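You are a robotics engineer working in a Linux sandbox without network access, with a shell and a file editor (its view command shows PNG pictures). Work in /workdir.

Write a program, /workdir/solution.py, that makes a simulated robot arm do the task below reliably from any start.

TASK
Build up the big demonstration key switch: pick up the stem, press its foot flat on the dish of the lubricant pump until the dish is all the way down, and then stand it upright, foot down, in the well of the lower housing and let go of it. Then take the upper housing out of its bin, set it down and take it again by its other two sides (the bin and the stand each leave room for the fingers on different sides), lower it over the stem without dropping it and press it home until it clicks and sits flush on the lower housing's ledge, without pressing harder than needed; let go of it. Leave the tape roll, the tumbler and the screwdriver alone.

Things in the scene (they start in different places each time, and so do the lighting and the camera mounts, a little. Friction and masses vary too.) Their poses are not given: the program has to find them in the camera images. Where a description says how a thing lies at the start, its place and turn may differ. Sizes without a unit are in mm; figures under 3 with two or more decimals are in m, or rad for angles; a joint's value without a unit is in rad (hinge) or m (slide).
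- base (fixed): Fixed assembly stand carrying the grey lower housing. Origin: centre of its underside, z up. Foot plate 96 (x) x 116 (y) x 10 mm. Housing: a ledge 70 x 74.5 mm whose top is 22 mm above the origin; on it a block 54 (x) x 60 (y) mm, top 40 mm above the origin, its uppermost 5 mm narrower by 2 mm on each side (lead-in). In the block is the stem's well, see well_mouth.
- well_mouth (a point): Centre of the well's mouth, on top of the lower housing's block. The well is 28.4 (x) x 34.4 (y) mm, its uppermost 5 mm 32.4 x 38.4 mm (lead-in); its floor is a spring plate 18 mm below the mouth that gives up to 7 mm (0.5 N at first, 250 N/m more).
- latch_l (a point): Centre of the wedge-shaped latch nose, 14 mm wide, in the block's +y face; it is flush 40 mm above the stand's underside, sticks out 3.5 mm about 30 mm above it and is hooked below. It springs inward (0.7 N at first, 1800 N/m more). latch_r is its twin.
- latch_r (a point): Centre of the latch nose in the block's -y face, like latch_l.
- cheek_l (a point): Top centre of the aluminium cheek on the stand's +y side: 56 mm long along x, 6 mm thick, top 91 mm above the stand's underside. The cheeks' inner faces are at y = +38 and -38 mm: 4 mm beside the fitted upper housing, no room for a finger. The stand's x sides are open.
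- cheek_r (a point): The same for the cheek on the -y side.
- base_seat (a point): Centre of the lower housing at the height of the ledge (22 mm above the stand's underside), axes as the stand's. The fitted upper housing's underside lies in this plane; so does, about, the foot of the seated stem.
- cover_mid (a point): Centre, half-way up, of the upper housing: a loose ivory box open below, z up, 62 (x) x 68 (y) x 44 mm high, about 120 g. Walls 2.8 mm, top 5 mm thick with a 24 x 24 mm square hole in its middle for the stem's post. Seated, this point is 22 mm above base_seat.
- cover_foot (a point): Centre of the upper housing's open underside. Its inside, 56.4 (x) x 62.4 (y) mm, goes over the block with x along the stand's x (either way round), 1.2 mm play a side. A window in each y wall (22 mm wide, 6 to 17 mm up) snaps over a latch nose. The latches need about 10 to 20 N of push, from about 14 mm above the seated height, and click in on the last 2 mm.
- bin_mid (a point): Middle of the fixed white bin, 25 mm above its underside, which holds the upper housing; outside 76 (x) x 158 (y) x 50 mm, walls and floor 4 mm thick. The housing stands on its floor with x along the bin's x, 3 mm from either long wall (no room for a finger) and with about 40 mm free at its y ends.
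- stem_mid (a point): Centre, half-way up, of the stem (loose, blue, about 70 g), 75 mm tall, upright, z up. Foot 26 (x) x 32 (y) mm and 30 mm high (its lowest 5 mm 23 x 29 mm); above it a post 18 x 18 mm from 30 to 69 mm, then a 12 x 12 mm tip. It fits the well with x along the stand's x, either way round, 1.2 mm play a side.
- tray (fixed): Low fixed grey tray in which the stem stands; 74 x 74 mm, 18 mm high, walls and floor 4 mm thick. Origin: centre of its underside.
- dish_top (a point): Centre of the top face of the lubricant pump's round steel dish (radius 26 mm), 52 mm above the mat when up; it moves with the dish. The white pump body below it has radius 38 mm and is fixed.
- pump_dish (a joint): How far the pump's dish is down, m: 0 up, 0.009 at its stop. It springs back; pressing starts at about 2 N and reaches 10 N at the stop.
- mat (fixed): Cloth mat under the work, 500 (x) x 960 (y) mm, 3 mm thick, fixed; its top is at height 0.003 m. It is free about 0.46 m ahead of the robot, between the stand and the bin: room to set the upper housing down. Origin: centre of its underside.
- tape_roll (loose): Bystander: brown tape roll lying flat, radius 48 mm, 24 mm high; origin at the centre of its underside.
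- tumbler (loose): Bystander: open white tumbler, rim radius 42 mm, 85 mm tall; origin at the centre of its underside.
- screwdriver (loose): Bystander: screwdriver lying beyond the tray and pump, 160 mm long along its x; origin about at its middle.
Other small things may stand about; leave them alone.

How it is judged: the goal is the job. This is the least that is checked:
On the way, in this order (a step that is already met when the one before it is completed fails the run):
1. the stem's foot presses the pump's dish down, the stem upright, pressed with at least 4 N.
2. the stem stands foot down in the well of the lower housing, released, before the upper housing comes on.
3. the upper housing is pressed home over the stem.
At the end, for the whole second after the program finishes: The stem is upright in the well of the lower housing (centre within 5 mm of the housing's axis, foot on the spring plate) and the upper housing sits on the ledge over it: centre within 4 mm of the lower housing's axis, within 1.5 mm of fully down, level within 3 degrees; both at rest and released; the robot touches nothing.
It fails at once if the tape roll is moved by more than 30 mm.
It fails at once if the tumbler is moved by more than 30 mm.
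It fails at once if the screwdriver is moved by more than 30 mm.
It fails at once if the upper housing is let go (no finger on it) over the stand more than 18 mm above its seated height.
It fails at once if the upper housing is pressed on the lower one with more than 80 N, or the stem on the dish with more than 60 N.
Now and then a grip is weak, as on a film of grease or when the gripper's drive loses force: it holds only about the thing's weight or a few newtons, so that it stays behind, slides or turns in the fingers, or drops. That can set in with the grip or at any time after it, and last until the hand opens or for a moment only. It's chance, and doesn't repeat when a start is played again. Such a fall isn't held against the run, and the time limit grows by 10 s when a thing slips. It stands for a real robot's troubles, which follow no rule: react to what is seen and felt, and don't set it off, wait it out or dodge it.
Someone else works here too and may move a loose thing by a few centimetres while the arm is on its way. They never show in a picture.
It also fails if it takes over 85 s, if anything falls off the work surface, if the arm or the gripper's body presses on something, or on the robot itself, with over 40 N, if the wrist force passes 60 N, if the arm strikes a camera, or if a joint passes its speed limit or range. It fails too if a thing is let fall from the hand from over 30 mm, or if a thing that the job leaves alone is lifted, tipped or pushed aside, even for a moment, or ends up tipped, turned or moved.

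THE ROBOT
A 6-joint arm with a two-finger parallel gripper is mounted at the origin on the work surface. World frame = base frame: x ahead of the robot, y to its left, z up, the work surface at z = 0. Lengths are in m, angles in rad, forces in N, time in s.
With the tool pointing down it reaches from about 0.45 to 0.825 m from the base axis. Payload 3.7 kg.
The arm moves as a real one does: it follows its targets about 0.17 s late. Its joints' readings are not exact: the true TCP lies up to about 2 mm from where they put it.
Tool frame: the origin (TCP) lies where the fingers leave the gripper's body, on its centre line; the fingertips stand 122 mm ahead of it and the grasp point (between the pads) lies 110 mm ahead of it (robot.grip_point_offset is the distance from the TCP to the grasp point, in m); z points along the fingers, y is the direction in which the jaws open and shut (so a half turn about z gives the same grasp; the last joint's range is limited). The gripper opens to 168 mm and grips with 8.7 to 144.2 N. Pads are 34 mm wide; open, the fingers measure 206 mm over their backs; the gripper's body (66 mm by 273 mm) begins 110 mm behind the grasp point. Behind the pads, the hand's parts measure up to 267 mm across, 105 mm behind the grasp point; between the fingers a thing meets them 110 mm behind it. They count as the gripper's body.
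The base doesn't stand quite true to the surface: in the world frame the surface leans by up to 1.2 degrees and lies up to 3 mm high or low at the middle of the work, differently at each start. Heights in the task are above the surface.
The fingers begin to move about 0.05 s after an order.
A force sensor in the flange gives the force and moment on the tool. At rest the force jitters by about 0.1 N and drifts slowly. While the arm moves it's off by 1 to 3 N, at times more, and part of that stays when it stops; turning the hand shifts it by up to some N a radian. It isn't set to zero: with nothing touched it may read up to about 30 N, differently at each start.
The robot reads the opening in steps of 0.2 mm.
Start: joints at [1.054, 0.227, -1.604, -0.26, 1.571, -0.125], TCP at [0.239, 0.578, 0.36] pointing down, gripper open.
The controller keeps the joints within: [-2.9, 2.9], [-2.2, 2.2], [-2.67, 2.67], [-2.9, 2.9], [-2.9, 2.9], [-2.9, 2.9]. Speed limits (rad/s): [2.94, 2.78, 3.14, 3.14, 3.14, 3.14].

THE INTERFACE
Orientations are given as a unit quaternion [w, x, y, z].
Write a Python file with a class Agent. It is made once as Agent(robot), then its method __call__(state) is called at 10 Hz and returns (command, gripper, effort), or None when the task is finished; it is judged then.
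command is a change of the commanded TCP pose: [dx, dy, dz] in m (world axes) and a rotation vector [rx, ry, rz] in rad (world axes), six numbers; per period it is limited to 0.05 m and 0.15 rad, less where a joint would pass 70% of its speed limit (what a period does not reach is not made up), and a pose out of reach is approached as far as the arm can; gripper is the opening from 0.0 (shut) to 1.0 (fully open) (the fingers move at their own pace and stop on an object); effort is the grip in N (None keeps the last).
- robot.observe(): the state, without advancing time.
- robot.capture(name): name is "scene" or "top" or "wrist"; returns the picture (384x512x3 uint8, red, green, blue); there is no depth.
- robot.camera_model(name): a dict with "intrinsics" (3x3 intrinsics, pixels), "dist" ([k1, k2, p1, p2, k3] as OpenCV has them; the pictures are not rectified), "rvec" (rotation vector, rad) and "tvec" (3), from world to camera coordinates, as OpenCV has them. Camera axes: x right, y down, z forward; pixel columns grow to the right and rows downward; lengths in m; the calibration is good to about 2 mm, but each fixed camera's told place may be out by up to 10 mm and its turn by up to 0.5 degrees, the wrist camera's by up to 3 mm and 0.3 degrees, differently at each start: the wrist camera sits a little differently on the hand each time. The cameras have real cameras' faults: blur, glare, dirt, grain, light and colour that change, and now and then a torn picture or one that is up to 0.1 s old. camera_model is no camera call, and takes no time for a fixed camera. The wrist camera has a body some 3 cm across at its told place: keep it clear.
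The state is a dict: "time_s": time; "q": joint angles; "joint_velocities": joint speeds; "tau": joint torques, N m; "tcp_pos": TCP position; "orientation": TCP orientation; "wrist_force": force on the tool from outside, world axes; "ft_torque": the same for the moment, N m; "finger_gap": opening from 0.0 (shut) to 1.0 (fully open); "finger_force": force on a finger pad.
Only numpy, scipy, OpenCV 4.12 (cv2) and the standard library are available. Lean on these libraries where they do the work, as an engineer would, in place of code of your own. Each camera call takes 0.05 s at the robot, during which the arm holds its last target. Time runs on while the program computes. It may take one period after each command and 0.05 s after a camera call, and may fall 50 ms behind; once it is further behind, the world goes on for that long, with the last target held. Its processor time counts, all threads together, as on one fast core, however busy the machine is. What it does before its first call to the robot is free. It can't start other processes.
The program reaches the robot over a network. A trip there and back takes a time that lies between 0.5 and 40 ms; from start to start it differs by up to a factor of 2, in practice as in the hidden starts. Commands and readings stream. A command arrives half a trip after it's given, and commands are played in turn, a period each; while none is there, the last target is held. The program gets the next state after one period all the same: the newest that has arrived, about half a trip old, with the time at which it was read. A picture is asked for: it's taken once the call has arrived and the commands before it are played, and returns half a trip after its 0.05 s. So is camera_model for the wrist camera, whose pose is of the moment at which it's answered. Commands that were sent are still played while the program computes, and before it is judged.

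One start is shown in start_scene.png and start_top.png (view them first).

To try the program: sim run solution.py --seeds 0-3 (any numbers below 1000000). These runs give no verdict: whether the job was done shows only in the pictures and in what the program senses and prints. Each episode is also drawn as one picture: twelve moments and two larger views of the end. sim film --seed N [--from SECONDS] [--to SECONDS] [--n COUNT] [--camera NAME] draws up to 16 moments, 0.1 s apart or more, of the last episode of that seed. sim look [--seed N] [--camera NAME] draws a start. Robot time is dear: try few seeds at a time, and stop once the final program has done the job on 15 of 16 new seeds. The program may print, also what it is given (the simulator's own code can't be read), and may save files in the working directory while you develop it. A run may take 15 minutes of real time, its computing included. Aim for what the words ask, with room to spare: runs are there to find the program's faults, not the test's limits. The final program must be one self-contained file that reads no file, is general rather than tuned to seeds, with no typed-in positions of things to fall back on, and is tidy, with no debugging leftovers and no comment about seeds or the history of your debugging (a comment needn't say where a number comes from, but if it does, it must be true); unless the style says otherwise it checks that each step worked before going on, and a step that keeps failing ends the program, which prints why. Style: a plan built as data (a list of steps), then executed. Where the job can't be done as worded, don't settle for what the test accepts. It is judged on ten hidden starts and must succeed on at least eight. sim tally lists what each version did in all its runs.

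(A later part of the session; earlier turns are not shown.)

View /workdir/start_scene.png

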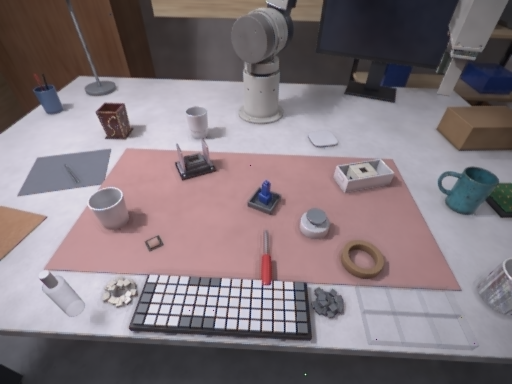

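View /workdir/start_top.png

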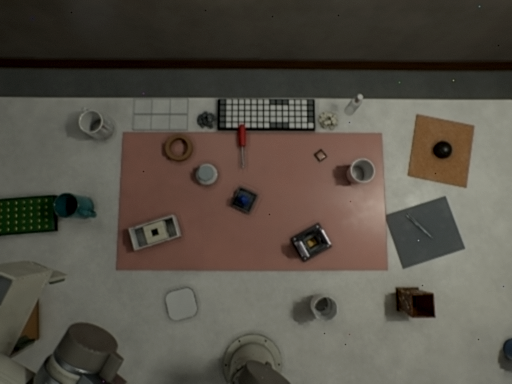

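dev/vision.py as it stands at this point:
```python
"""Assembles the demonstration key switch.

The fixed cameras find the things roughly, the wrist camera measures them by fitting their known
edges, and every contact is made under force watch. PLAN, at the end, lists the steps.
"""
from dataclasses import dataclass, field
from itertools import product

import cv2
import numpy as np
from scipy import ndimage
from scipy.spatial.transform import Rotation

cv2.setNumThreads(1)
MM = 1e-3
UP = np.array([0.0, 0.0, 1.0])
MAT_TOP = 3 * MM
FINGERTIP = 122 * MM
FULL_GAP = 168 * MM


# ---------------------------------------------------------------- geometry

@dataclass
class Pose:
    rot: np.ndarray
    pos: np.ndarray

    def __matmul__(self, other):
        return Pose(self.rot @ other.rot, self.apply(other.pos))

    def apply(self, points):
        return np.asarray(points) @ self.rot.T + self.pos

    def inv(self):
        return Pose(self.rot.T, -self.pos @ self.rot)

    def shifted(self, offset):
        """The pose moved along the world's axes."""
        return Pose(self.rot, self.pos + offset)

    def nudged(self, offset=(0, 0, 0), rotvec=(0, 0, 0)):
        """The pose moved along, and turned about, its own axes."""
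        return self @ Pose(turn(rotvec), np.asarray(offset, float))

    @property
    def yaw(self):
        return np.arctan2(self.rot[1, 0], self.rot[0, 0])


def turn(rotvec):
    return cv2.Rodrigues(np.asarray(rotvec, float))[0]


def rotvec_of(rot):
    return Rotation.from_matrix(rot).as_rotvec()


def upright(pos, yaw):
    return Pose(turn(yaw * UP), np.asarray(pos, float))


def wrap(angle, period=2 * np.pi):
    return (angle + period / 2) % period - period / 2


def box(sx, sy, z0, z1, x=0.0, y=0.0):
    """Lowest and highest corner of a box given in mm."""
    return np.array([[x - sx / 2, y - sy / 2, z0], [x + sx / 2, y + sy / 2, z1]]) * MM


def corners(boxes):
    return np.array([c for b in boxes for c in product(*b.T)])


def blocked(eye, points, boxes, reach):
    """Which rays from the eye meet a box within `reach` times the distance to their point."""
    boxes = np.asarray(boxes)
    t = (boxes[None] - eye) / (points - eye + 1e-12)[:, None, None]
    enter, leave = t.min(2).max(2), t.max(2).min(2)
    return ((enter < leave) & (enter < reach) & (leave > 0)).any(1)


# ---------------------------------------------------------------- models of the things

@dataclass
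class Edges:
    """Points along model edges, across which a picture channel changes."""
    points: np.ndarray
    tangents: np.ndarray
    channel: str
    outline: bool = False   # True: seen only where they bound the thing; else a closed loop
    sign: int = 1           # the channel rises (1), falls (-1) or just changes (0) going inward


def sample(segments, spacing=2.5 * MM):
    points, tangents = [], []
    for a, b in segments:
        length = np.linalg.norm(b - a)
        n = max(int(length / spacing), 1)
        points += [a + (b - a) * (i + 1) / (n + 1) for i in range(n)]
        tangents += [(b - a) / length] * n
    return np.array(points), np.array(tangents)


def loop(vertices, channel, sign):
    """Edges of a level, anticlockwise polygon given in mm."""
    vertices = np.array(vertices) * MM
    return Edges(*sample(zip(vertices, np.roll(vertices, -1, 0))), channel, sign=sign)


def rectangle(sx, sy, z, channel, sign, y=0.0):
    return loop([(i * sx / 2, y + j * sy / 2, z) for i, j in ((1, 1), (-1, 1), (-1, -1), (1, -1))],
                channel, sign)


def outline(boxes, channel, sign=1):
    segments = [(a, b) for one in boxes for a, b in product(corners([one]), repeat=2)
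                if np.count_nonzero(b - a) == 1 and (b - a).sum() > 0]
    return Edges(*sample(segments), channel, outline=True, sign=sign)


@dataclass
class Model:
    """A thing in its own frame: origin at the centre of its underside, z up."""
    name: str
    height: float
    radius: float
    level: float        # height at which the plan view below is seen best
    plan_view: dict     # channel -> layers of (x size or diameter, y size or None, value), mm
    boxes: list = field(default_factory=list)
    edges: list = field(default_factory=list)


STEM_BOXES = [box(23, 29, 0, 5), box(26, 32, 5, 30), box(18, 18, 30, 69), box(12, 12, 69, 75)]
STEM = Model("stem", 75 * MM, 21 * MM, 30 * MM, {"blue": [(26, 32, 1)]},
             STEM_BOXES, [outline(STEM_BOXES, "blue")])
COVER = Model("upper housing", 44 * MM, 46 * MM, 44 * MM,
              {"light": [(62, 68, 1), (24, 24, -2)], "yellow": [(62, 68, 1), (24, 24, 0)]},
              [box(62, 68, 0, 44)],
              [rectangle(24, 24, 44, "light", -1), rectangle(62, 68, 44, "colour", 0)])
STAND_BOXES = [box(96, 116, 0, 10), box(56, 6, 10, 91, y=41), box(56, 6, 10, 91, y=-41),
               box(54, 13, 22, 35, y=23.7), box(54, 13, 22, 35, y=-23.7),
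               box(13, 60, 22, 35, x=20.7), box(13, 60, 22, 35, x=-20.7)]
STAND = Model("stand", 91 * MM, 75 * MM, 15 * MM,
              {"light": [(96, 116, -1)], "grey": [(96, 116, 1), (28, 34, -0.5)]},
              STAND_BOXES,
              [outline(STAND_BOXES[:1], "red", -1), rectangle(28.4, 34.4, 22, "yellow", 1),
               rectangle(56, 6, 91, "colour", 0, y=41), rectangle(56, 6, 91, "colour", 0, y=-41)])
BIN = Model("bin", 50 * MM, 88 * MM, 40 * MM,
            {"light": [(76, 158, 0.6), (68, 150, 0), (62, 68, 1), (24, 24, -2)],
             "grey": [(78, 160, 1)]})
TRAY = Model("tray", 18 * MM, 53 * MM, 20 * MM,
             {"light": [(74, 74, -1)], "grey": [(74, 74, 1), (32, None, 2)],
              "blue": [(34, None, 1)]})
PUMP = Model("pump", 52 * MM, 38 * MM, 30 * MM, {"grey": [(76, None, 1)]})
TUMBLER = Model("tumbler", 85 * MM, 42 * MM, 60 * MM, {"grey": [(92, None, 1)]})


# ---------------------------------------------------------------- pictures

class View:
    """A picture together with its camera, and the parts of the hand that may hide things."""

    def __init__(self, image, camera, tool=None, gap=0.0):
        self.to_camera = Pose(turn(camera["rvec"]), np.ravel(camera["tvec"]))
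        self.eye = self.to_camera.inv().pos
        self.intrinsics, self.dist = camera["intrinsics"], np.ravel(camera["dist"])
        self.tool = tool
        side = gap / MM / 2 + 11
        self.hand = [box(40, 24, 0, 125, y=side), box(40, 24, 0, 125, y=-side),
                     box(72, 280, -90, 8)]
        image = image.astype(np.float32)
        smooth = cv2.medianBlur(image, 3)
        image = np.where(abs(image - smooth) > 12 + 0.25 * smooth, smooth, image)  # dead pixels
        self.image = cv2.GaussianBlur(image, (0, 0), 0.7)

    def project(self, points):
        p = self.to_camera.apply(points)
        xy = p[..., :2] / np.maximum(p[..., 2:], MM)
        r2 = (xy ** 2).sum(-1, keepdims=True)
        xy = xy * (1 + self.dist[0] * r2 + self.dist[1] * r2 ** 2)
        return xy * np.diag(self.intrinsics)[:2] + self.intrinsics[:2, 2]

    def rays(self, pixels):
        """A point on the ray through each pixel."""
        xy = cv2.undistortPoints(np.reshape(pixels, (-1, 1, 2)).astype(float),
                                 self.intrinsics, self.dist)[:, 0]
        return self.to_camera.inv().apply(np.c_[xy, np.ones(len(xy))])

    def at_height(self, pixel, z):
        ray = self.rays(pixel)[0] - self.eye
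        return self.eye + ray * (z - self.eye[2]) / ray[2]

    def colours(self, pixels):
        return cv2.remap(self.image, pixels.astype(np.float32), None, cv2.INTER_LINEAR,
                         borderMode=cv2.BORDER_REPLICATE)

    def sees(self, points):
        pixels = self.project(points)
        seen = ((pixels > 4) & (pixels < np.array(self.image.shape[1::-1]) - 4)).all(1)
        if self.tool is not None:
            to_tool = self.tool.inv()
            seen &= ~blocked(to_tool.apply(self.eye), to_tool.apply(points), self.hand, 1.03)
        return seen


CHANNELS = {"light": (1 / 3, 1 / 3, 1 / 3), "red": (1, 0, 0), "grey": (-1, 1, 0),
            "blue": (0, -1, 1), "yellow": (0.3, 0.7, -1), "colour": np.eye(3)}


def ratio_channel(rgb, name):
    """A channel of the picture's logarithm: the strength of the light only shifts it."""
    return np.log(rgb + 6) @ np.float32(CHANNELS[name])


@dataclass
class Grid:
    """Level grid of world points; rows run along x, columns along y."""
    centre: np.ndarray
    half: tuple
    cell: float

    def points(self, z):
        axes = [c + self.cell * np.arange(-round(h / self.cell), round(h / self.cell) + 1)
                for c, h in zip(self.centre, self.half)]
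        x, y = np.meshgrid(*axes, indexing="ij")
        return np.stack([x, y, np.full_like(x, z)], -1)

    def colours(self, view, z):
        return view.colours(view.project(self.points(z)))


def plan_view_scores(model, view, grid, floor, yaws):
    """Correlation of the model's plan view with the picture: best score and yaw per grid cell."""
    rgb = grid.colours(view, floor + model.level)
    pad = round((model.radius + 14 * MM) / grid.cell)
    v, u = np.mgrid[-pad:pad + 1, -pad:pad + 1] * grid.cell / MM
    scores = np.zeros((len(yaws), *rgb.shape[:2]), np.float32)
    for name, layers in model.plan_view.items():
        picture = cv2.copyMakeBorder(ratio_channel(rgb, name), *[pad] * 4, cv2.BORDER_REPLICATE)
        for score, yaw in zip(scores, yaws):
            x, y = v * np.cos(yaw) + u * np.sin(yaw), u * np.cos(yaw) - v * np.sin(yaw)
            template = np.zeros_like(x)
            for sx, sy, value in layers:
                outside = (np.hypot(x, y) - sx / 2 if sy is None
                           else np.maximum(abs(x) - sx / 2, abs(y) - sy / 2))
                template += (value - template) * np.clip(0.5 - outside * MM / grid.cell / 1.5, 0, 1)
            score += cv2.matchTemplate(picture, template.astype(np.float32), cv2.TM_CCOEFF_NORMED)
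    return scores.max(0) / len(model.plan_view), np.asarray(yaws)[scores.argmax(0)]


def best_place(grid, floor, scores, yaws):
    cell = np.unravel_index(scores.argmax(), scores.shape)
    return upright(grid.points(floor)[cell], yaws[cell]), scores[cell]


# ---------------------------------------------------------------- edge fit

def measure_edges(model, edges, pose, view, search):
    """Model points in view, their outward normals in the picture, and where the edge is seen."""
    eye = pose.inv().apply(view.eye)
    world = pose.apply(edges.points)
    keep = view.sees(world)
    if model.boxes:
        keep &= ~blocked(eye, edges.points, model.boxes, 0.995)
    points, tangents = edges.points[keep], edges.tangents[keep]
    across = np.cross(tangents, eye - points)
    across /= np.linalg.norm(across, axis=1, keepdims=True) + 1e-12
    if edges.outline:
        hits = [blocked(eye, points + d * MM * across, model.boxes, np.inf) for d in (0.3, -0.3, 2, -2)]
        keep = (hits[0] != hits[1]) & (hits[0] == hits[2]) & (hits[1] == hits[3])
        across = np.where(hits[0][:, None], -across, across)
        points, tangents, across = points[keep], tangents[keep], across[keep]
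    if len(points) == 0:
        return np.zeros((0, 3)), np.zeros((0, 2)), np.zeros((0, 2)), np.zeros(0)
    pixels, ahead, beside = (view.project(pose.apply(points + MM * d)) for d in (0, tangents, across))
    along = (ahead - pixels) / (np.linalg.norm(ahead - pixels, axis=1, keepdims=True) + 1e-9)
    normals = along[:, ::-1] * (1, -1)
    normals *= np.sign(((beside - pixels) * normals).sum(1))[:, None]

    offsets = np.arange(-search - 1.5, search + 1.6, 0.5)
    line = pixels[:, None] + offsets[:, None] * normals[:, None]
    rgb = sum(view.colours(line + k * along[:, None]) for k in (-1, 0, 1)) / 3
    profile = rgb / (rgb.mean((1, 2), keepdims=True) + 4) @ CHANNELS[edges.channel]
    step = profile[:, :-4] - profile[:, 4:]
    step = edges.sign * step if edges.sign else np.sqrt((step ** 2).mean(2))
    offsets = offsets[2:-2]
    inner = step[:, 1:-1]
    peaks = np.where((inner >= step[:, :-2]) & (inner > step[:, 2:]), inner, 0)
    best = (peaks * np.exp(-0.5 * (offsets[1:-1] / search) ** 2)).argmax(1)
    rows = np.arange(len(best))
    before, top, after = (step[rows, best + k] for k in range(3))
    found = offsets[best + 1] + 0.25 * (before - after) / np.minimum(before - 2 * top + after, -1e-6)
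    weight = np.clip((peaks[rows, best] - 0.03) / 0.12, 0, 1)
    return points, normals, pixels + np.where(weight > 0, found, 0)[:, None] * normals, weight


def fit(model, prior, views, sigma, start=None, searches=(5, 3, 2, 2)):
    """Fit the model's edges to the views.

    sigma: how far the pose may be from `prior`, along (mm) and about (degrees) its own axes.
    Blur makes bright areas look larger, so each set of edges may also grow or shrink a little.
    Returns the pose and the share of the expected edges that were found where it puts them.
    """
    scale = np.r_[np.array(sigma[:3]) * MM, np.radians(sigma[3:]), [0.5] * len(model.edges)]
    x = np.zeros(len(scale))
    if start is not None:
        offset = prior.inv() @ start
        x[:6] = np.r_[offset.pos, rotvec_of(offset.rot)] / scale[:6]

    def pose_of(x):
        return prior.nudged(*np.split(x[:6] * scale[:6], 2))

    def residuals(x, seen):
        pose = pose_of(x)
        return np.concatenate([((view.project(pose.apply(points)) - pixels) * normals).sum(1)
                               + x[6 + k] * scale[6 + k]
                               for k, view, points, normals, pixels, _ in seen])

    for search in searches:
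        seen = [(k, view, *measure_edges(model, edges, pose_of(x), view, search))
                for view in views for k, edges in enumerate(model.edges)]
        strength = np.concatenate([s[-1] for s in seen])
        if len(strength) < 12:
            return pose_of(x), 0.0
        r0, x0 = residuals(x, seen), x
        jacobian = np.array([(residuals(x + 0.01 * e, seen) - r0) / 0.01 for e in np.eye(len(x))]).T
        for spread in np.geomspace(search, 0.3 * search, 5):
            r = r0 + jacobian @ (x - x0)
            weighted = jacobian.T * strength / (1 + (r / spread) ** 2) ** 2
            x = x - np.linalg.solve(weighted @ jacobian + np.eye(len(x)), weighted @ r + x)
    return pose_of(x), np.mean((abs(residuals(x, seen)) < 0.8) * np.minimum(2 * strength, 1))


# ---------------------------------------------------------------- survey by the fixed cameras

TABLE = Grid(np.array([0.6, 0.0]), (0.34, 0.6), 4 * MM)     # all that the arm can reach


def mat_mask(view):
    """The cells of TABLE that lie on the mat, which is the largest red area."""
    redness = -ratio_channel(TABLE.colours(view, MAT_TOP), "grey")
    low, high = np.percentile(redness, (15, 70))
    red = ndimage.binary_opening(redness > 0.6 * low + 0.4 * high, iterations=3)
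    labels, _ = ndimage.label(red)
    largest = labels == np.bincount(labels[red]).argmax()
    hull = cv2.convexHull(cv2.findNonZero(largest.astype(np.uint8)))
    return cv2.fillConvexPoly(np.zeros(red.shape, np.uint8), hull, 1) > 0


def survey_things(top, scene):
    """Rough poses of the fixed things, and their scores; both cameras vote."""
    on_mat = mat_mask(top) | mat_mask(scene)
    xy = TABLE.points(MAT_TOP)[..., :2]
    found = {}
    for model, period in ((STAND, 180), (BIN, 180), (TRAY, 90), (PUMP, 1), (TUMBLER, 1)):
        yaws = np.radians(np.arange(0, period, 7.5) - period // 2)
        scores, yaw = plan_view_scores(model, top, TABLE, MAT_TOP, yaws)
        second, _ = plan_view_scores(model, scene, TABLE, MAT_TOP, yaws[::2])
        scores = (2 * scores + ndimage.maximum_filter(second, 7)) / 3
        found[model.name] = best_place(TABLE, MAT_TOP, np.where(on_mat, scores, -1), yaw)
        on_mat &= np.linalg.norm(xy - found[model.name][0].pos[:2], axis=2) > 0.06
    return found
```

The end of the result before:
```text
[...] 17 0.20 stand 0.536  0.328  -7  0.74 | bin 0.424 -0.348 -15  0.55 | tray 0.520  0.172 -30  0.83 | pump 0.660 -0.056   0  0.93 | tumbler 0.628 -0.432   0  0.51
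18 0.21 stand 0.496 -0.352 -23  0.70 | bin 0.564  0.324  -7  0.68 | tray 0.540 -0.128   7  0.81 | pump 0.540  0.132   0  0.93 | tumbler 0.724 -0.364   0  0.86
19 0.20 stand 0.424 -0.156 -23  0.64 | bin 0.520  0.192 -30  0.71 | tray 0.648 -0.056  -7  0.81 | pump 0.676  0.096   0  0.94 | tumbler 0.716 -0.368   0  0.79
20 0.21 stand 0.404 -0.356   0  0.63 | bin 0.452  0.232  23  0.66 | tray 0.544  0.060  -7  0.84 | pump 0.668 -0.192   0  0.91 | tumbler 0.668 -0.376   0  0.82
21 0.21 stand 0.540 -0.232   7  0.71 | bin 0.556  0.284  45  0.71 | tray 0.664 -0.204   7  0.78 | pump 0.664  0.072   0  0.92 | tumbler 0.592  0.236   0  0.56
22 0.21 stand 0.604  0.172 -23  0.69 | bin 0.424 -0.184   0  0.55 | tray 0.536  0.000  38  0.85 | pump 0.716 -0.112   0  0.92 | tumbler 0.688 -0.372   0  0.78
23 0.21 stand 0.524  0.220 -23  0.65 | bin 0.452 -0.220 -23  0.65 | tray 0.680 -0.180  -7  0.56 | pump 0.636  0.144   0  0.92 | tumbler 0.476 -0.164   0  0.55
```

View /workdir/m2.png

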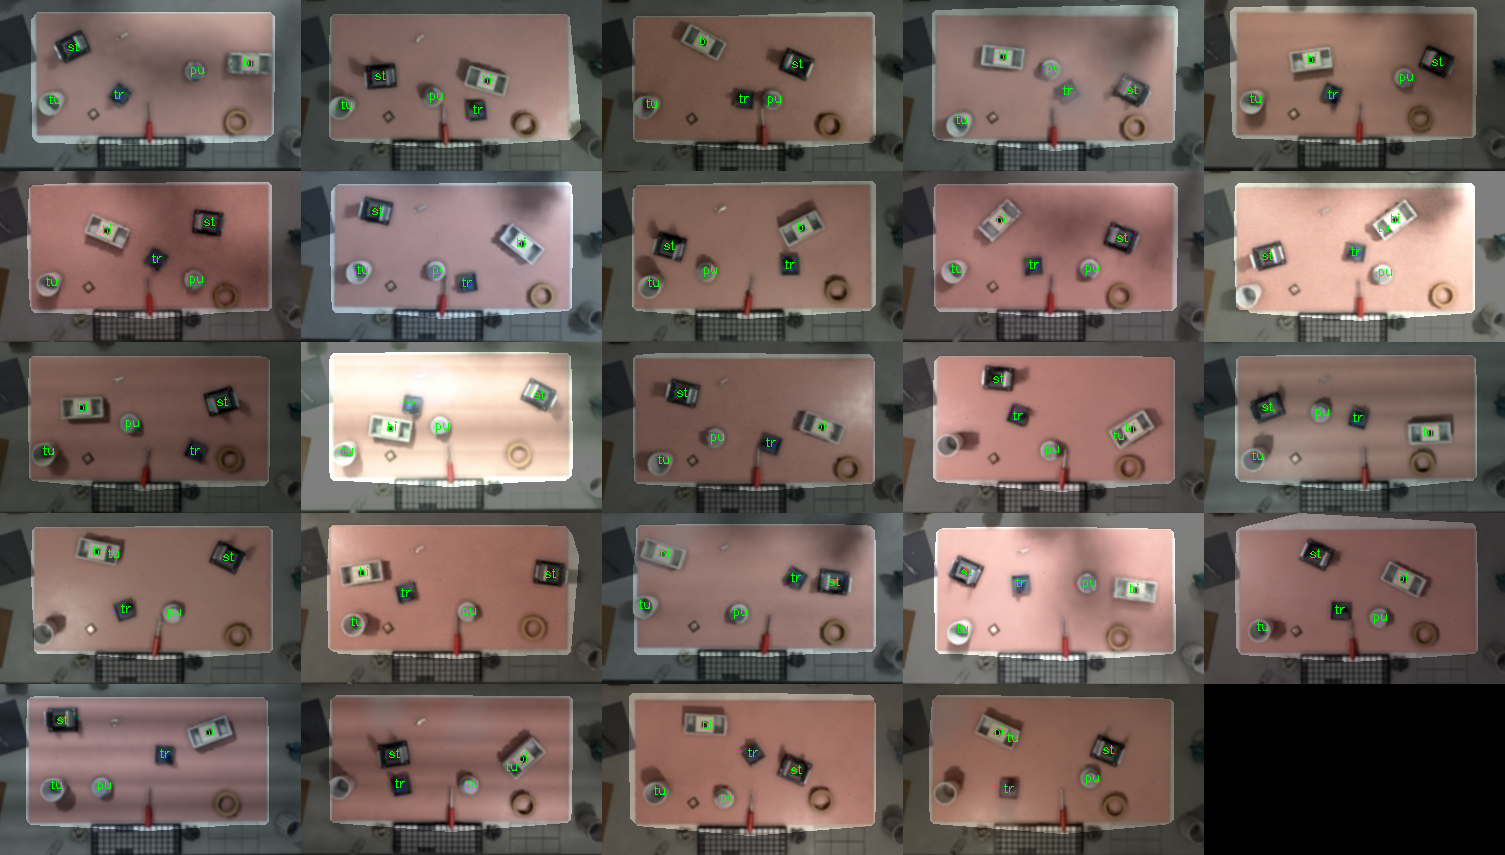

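```bash
cd /workdir; python3 - <<'E'
s=open('dev/vision.py').read()
s=s.replace('''        on_mat &= np.linalg.norm(xy - found[model.name][0].pos[:2], axis=2) > 0.06
''','''        on_mat &= np.linalg.norm(xy - found[model.name][0].pos[:2], axis=2) > model.radius + 15 * MM
''')
s+='''

def clutter_distance(top):
    """For each cell of TABLE, the distance to the nearest thing that shows against the mat."""
    rgb = TABLE.colours(top, MAT_TOP)
    clutter = ~mat_mask(top)
    for name, least in (("light", 0.2), ("grey", 0.05)):
        picture = cv2.GaussianBlur(ratio_channel(rgb, name), (0, 0), 0.8)
        contrast = abs(picture - ndimage.median_filter(picture, (1, 15)))
        clutter |= contrast > max(least, 9 * np.median(contrast))
    return ndimage.distance_transform_edt(~ndimage.binary_opening(clutter, np.ones((2, 2)))) * TABLE.cell


class Surface:
    """The mat's top: a plane through the heights measured so far, level until they say otherwise."""

    def __init__(self):
        self.rows = [np.r_[1, 0, 0, MAT_TOP] / (3 * MM), np.r_[0, 1, 0, 0] / 0.01,
                     np.r_[0, 0, 1, 0] / 0.01]

    @staticmethod
    def terms(pos):
        return np.r_[1, pos[:2] - TABLE.centre]

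    def add(self, pos):
        self.rows.append(np.r_[self.terms(pos), pos[2]] / (1.3 * MM))

    def pose(self, pos, yaw, lift=0.0):
        """Pose of a thing that stands at pos, `lift` above the mat."""
        rows = np.array(self.rows)
        plane = np.linalg.lstsq(rows[:, :3], rows[:, 3], rcond=None)[0]
        return Pose(turn([plane[2], -plane[1], 0]) @ turn(yaw * UP),
                    np.r_[pos[:2], self.terms(pos) @ plane + lift])
'''
open('dev/vision.py','w').write(s)
E
cat > dev/control.py <<'E'


# ---------------------------------------------------------------- the arm

class StepFailed(Exception):
    pass


class GripLost(StepFailed):
    pass


PERIOD = 0.1
DOWN = np.diag([1.0, -1.0, -1.0])       # tool frame of a hand pointing down, at yaw 0


class Arm:
    """Motion primitives. Each is a generator that yields one command per period."""

    def __init__(self, robot):
        self.robot = robot
        self.update(robot.observe())
        self.goal = self.tool
        self.opening, self.effort = FULL_GAP, 30.0
        self.held_width = None
        self.force_zero = self.state["wrist_force"]

    def update(self, state):
        self.state = state
        self.tool = Pose(Rotation.from_quat(state["orientation"], scalar_first=True).as_matrix(),
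                         np.array(state["tcp_pos"]))
        self.gap = state["finger_gap"] * FULL_GAP

    @property
    def force(self):
        return self.state["wrist_force"] - self.force_zero

    def look(self, camera="wrist", frames=3):
        """The median of several frames is free of a torn or late one."""
        image = np.median([self.robot.capture(camera) for _ in range(frames)], axis=0)
        model = self.robot.camera_model(camera)
        self.update(self.robot.observe())
        return View(image, model, self.tool, self.gap)

    def send(self, goal, trim=(0, 0, 0)):
        """One period. The trim makes up for the arm's following error and leaves the goal as it is."""
        command = np.r_[goal.pos - self.goal.pos + trim, rotvec_of(goal.rot @ self.goal.rot.T)]
        self.goal = goal
        yield command, self.opening / FULL_GAP, self.effort
        if self.held_width is not None and abs(self.gap - self.held_width) > 3 * MM:
            self.held_width = None
            raise GripLost("the part has slipped in the fingers")

    def wait(self, periods):
        for _ in range(periods):
            yield from self.send(self.goal)

    def move(self, target, speed=0.3):
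        """Smooth move at a mean speed, curving round the base."""
        start = self.goal
        (r0, a0), (r1, a1) = ((np.hypot(*p[:2]), np.arctan2(p[1], p[0])) for p in (start.pos, target.pos))
        spin = target.yaw - start.yaw
        spin += wrap(a1 - target.yaw) * -1 + wrap(a0 - start.yaw) + (a1 - a0) - spin
        lean = rotvec_of(start.rot.T @ turn(-spin * UP) @ target.rot)
        length = np.linalg.norm([r1 - r0, max(r0, r1) * (a1 - a0), target.pos[2] - start.pos[2]])
        duration = max(length / speed, np.sqrt(length / 0.35), np.hypot(spin, np.linalg.norm(lean)) / 0.95,
                       abs(spin - a1 + a0) / 1.35, np.linalg.norm(lean) / 0.5)
        n = int(np.ceil(duration / PERIOD))
        for i in range(1, n + 1):
            u = 3 * (i / n) ** 2 - 2 * (i / n) ** 3
            r, a, z = (1 - u) * np.array([r0, a0, start.pos[2]]) + u * np.array([r1, a1, target.pos[2]])
            yield from self.send(Pose(turn(u * spin * UP) @ start.rot @ turn(u * lean),
                                      np.array([r * np.cos(a), r * np.sin(a), z])))

    def settle(self, exact=False):
        """Wait for the arm to stand still; if exact, also take out what it misses of its goal."""
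        yield from self.wait(3)
        for _ in range(8):
            if abs(self.state["joint_velocities"]).max() < 0.012:
                break
            yield from self.wait(1)
        error = self.goal.pos - self.tool.pos
        if np.linalg.norm(error) > 4 * MM or np.linalg.norm(rotvec_of(self.goal.rot @ self.tool.rot.T)) > 0.02:
            raise StepFailed("the arm cannot reach its goal")
        if exact:
            yield from self.send(self.goal, error)
            yield from self.wait(2)
        self.force_zero = self.state["wrist_force"]

    def advance(self, distance, speed, limit):
        """Go straight down the surface's normal (up, if negative) until the force passes the limit.

        Returns whether it met that force.
        """
        start = self.goal
        axis = start.rot[:, 2]
        n = int(np.ceil(abs(distance) / speed / PERIOD))
        for i in range(1, n + 1):
            error = self.goal.pos - self.tool.pos
            yield from self.send(start.shifted(axis * distance * i / n),
                                 0.2 * (error - axis * (error @ axis)))
            if np.linalg.norm(self.force) > limit:
                yield from self.send(self.goal.shifted(axis * ((self.tool.pos - self.goal.pos) @ axis)))
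                return True
        return False

    def set_fingers(self, opening, effort=None):
        """Move the fingers and wait until they stop."""
        self.held_width = None
        self.opening, self.effort = opening, effort or self.effort
        yield from self.wait(1)
        for _ in range(30):
            before = self.gap
            yield from self.wait(1)
            if abs(self.gap - before) < 0.3 * MM:
                break
E
cat > dev/exp.py <<'E'

class Agent:
    def __init__(s,robot):
        s.arm=Arm(robot);s.g=s.run();s.surface=Surface()
    def __call__(s,st):
        s.arm.update(st);return next(s.g,None)
    def hand(s,thing,t,tips): return thing@Pose(turn(t*UP)@DOWN,UP*(tips+FINGERTIP))
    def views(s,M,p,t,hs,lift,yaws,sig):
        a=s.arm;vs=[]
        for back,h in hs:
            yield from a.move(s.hand(p,t,h).nudged((-back,0,0)));yield from a.settle()
            vs.append(a.look())
            if len(vs)==1:
                g=Grid(p.pos[:2],(.03+M.radius,)*2,.002);fl=p.pos[2]
                q,sc=best_place(g,fl,*plan_view_scores(M,vs[0],g,fl,yaws));p=s.surface.pose(q.pos,q.yaw,lift)
            if M.edges:
                p1,q=fit(M,p,vs,sig);print(M.name,sc,q,p1.pos*1e3,np.degrees(p1.yaw));p=s.surface.pose(p1.pos,p1.yaw,lift);p.pos=p1.pos
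        return p
    def held(s,M,ih):
        a=s.arm;v=a.look()
        for sig in ((3,3,.1,.1,.1,3),(3,3,3,.1,3,3)):
            p,q=fit(M,a.tool@ih,[v],sig);d=ih.inv()@a.tool.inv()@p;print('  held',d.pos*1e3,np.degrees(rotvec_of(d.rot)),q,a.gap)
        return a.tool.inv()@p
    def pick(s,M,p,t,tips,w):
        a=s.arm
        yield from a.move(s.hand(p,t,tips),.08);yield from a.settle(True)
        ih=a.tool.inv()@p;s.held(M,ih)
        yield from a.set_fingers(0,50);s.held(M,ih);a.held_width=a.gap
        yield from a.move(a.goal.shifted(UP*.10),.15);yield from a.settle()
        m=s.held(M,ih);ih.pos[1]=0;ih.bias=m.pos[1];return ih
    def run(s):
        a=s.arm;S=s.surface;np.set_printoptions(precision=2,suppress=True)
        o={k:v[0] for k,v in survey_things(a.look('top'),a.look('scene')).items()}
        t=np.sign(o['stand'].pos[1])*np.pi/2;a.opening=.05
        st=yield from s.views(STAND,o['stand'],t,((.1,.115),(0.0,.115)),0,o['stand'].yaw+np.radians(np.arange(-12,13,4)),(10,10,3,.3,.3,10));S.add(st.pos)
        pu=yield from s.views(PUMP,S.pose(o['pump'].pos,0),t,((.09,.115),),0,[0],0)
        se=yield from s.views(STEM,S.pose(o['tray'].pos,0,.004),t,((.1,.11),(0,.095)),.004,np.radians(np.arange(-90,90,10)),(10,10,1,.3,.3,10))
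        ih=yield from s.pick(STEM,se,t,.036,.018)
        def put(p,h): 
            g=p.shifted(UP*h)@ih.inv();return g.nudged((0,-ih.bias,0))
        yield from a.move(put(pu,.105));yield from a.move(put(pu,.06));yield from a.settle()
        print('dish',a.state['time_s'],put(pu,.052).pos)
        yield from a.advance(.013,.015,14);yield from a.advance(.012,.005,14);yield from a.wait(3)
        yield from a.move(put(pu,.105));yield from a.move(put(st,.105));yield from a.move(put(st,.048),.1);yield from a.settle(True);s.held(STEM,ih)
        print('well',a.state['time_s'],put(st,0).pos)
        c=yield from a.advance(.04,.012,6);print(c,(a.tool.pos-put(st,0).pos)*1e3);yield from a.move(a.goal.shifted(UP*.006));yield from a.settle()
        for d in((1,0),(-1,0),(0,1),(0,-1)):
            g=a.goal;yield from a.wait(3);a.force_zero=a.state['wrist_force']
            for i in range(12):
                yield from a.send(a.goal.nudged((d[0]*3e-4,d[1]*3e-4,0)))
                if np.linalg.norm(a.force)>4:break
            print(d,(put(st,.021).inv()@a.tool).pos*1e3,a.force);yield from a.move(g)
        yield from a.set_fingers(.04);yield from a.move(a.goal.shifted(UP*.07));a.opening=.092
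        co=yield from s.views(COVER,S.pose(o['bin'].pos,wrap(o['bin'].yaw,np.pi),.004),0,((.09,.11),(0,.075)),.004,o['bin'].yaw+np.radians(np.arange(-12,13,4)),(10,10,3,.3,.3,10));S.add(co.pos-UP*.004)
        ih=yield from s.pick(COVER,co,0,.016,.068)
        sp=S.pose(np.array([.49,0,0]),0)
        yield from a.move(put(sp,.09));yield from a.move(put(sp,.007),.12);yield from a.settle()
        c=yield from a.advance(.014,.008,5);print(c,(a.tool.pos-put(sp,0).pos)*1e3)
        yield from a.set_fingers(.092);yield from a.move(a.goal.shifted(UP*.09))
        co=yield from s.views(COVER,sp,t,((.1,.10),(0,.065)),0,np.radians(np.arange(-12,13,4)),(10,10,3,.3,.3,10));S.add(co.pos)
        ih=yield from s.pick(COVER,co,t,.016,.062)
        yield from a.move(put(sp,.11));yield from a.move(put(st,.11));yield from a.settle(True);s.held(COVER,ih)
        print('fit',a.state['time_s'],put(st,0).pos)
        c=yield from a.advance(.062,.03,7);print(c,(a.tool.pos-put(st,0).pos)*1e3)
        if not c:
            c=yield from a.advance(.032,.006,28);print(c,(a.tool.pos-put(st,0).pos)*1e3);yield from a.wait(2);s.held(COVER,ih)
        yield from a.set_fingers(.08);yield from a.move(a.goal.shifted(UP*.09));yield from a.settle();a.look()
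E
cat > dev/logger.py <<'E'


import pickle as _pk, os as _os, time as _tm
_Base=Agent;_look=Arm.look;_fit=fit;_LOG=dict(ticks=[],views=[],fits=[])
def _l(self,camera='wrist',frames=3):
    v=_look(self,camera,frames);v.n=len(_LOG['views'])
    _LOG['views'].append(dict(t=self.state['time_s'],cam=camera,im=np.round(v.image*64).astype('u2'),R=v.to_camera.rot,T=v.to_camera.pos,K=v.intrinsics,d=v.dist,tool=(self.tool.rot,self.tool.pos),gap=self.gap));return v
Arm.look=_l
def fit(model,prior,views,sigma,*a,**k):
    p,q=_fit(model,prior,views,sigma,*a,**k)
    _LOG['fits'].append((model.name,(prior.rot,prior.pos.copy()),[v.n for v in views],sigma,(p.rot,p.pos.copy()),q));return p,q
class Agent(_Base):
    def __call__(s,st):
        out=None
        try:
            out=super().__call__(st)
            _LOG['ticks'].append((st,s.arm.goal.pos.copy(),s.arm.force_zero,out))
        finally:
            if out is None or len(_LOG['ticks'])%100==0 or st['time_s']>83:
                if not hasattr(s,'_f'): s._f='/workdir/data/run_%d.pkl'%(_tm.time_ns()//1000%10**10);print('LOG',s._f)
                if out is None or st['time_s']>83 and len(_LOG['ticks'])%20==0: _pk.dump(_LOG,open(s._f,'wb'))
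        return out
E
cat dev/vision.py dev/control.py dev/exp.py dev/logger.py > dev/e1.py; sim run dev/e1.py --seeds 1-2
```

```text
seed 1: stopped at 49.59 s: the force at the wrist passed 60 N (49.59 s, 0.29 s of it while the program computed)
  peaks (forces smoothed over 0.04 s; joint_speed as a share of its limit): {'wrist_N': 72.88, 'joint_speed': 0.49}
  printed:
    stand 0.86782706 0.8696673434643681 [ 453.94 -326.18    3.97] 25.660439234334994
    stand 0.86782706 0.8271119678619312 [ 453.98 -325.84    5.69] 25.782931326922053
    stem 0.9442112 0.9375 [ 647.63 -137.5     8.45] -0.06726130559429346
    LOG /workdir/data/run_4093599129.pkl
    stem 0.9442112 0.8917030319264886 [ 647.25 -137.54    8.51] -0.911993982337721
      held [ 0.47 -0.65 -0.  ] [0.   0.01 0.79] 0.8228610831758251 0.04998104987501489
      held [ 0.33 -0.44 -0.42] [0.   0.21 0.94] 0.8407731859772295 0.04998104987501489
      held [-0.58 -0.86 -0.  ] [-0.   -0.   -0.29] 0.6189262052377066 0.01775388644209023
      held [ 1.91 -0.72 -0.25] [0.   0.46 0.84] 0.6443709373474121 0.01775388644209023
      held [ 2.22  0.05 -0.  ] [0.01 0.   0.19] 0.9887636604763214 0.01775388644209023
      held [ 2.24  0.57 -1.13] [0.01 0.55 0.17] 0.9904061658041817 0.01775388644209023
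    dish 17.6333 [0.55 0.16 0.21]
      held [ 2.05 -0.5  -0.  ] [ 0.01  0.   -0.58] 0.8918918918918919 0.01775388644209023
      held [ 1.91 -0.43 -0.47] [ 0.    0.93 -0.24] 0.8857142857142857 0.01775388644209023
    well 23.575 [ 0.45 -0.33  0.16]
    True [ 0.45 -0.74 15.59]
    (1, 0) [ 1.22 -0.14 -0.29] [-3.1   2.28  1.65]
    (-1, 0) [-1.73  0.12 -0.79] [ 2.38 -4.85 -2.26]
    (0, 1) [ 0.09  0.54 -0.35] [4.32 3.89 0.74]
    (0, -1) [ 0.16 -0.14 -0.38] [-3.05 -2.46  1.1 ]
    upper housing 0.25377133 0.9484575319691595 [515.18 378.54   6.15] -1.4927407340434402
    upper housing 0.25377133 0.9129605008370175 [515.31 378.47   8.23] -1.5641102660638384
      held [-0.48  0.43  0.  ] [ 0.   -0.01  0.13] 0.9900990099009901 0.09205004166170695
      held [1.31 0.38 0.48] [ 0.   -1.68  0.09] 1.0 0.09205004166170695
      held [-0.23  2.11  0.  ] [-0.   -0.01 -0.1 ] 0.9529411764705882 0.0677349363171051
      held [1.06 2.14 0.35] [-0.   -1.44  0.08] 0.9647058823529412 0.0677349363171051
      held [0.21 2.2  0.  ] [-0.    0.    0.36] 0.884943852705114 0.0677349363171051
      held [0.41 2.19 0.81] [-0.    0.08  0.31] 0.8441195372662513 0.0677349363171051
    True [ 0.32 -0.19 -0.84]
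    upper housing 0.15632564 0.0034583925651907035 [417.7    4.03   4.97] 0.5499254877307032
    upper housing 0.15632564 0.081891832367304 [422.54   3.42   5.02] -0.23979031310136642
seed 2: stopped at 47.59 s: the program stopped with an error, or used up its computing time (47.59 s, 0.31 s of it while the program computed)
  peaks (forces smoothed over 0.04 s; joint_speed as a share of its limit): {'wrist_N': 29.64, 'joint_speed': 0.49}
  printed:
    Traceback (most recent call last):
      File "/workdir/dev/e1.py", line 596, in __call__
        out=super().__call__(st)
      File "/workdir/dev/e1.py", line 519, in __call__
        s.arm.update(st);return next(s.g,None)
                                ~~~~^^^^^^^^^^
      File "/workdir/dev/e1.py", line 574, in run
        ih=yield from s.pick(COVER,co,t,.016,.062)
           ^^^^^^^^^^^^^^^^^^^^^^^^^^^^^^^^^^^^^^^
      File "/workdir/dev/e1.py", line 542, in pick
        yield from a.move(a.goal.shifted(UP*.10),.15);yield from a.settle()
        ^^^^^^^^^^^^^^^^^^^^^^^^^^^^^^^^^^^^^^^^^^^^^
      File "/workdir/dev/e1.py", line 469, in move
        yield from self.send(Pose(turn(u * spin * UP) @ start.rot @ turn(u * lean),
      File "/workdir/dev/e1.py", line 449, in send
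        raise GripLost("the part has slipped in the fingers")
    program.GripLost: the part has slipped in the fingers
    stand 0.8200123 0.7451205009696494 [505.16 173.56   1.21] -23.607157044389204
    stand 0.8200123 0.7553546236760829 [505.04 173.65   2.38] -23.482075304404848
    stem 0.94505185 0.95 [643.94 -30.45   6.58] 12.810344318677103
    stem 0.94505185 0.9864864864864865 [644.07 -30.57   6.7 ] 12.650927945704787
      held [ 0.25 -0.55  0.  ] [ 0.   -0.   -0.67] 0.93 0.04998104987501489
      held [ 0.47 -0.21  0.62] [ 0.01 -0.3  -0.46] 0.9468085106382979 0.04998104987501489
      held [ 0.62 -0.3   0.  ] [ 0.    0.   -0.17] 1.0 0.01775388644209023
      held [ 0.62 -0.08  0.43] [ 0.    0.16 -0.18] 1.0 0.01775388644209023
    LOG /workdir/data/run_4096661676.pkl
      held [ 0.74 -0.36  0.  ] [0.01 0.   0.13] 1.0 0.01775388644209023
      held [ 0.71 -0.11  0.55] [0.01 0.35 0.17] 1.0 0.01775388644209023
    dish 14.45 [0.65 0.08 0.21]
      held [ 0.86 -3.27  0.  ] [-0.    0.    0.03] 0.7666666666666667 0.01775388644209023
      held [ 1.2  -2.93 -0.56] [-0.01  0.17 -0.21] 0.7666666666666667 0.01775388644209023
    well 19.5333 [0.5  0.17 0.16]
    True [ 0.73  0.38 15.89]
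    (1, 0) [ 1.47  0.18 -0.87] [-0.65 -3.91  1.64]
    (-1, 0) [-1.46 -0.13 -1.  ] [ 1.99  3.89 -2.19]
    (0, 1) [ 0.28  1.61 -0.65] [-3.96  0.69  1.18]
    (0, -1) [-0.09 -1.37 -1.24] [ 5.77 -1.   -1.76]
    upper housing 0.5597654 0.8095226636352661 [ 417.69 -192.84    6.32] -28.452179243807443
    upper housing 0.5597654 0.9024081471053992 [ 418.07 -192.45    4.08] -28.10035275417801
      held [ 2.78  0.54 -0.  ] [0.   0.   0.29] 0.6526526306402595 0.09205004166170695
      held [-0.85  0.54  0.7 ] [-0.    3.7   0.38] 0.7507324571945437 0.09205004166170695
      held [ 2.37 -0.72 -0.  ] [0.   0.   0.43] 0.7464539805115296 0.06792791334364956
      held [-0.93 -0.87  1.7 ] [0.   3.85 0.52] 0.8732394366197183 0.06792791334364956
      held [ 0.06 -0.52 -0.  ] [ 0.   -0.   -0.15] 0.5872540160058654 0.06792791334364956
      held [ 0.39 -0.43 -0.73] [ 0.   -0.71 -0.13] 0.5867784968954549 0.06792791334364956
    True [0.2  0.29 0.79]
    upper housing 0.40014076 1.0 [491.89   0.25   2.11] -0.19745466399351816
    upper housing 0.40014076 0.8840245341610413 [491.66   0.27   2.97] -0.20187105054247284
      held [-0.06 -0.04 -0.  ] [0.   0.   0.43] 0.6732673267326733 0.09205004166170695
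      held [-0.48  0.09 -0.51] [0.   0.56 0.46] 0.6633663366336634 0.09205004166170695
      held [ 0.55 -0.2  -0.  ] [ 0.   -0.   -0.01] 0.5 0.06194562552077134
      held [ 0.26 -0.21 -1.05] [ 0.    0.27 -0.1 ] 0.5147058823529411 0.06194562552077134
seed 1 drawn, picture: /workdir/pics/film_31_1.png
seed 2 drawn, picture: /workdir/pics/film_31_2.png
2 run
```

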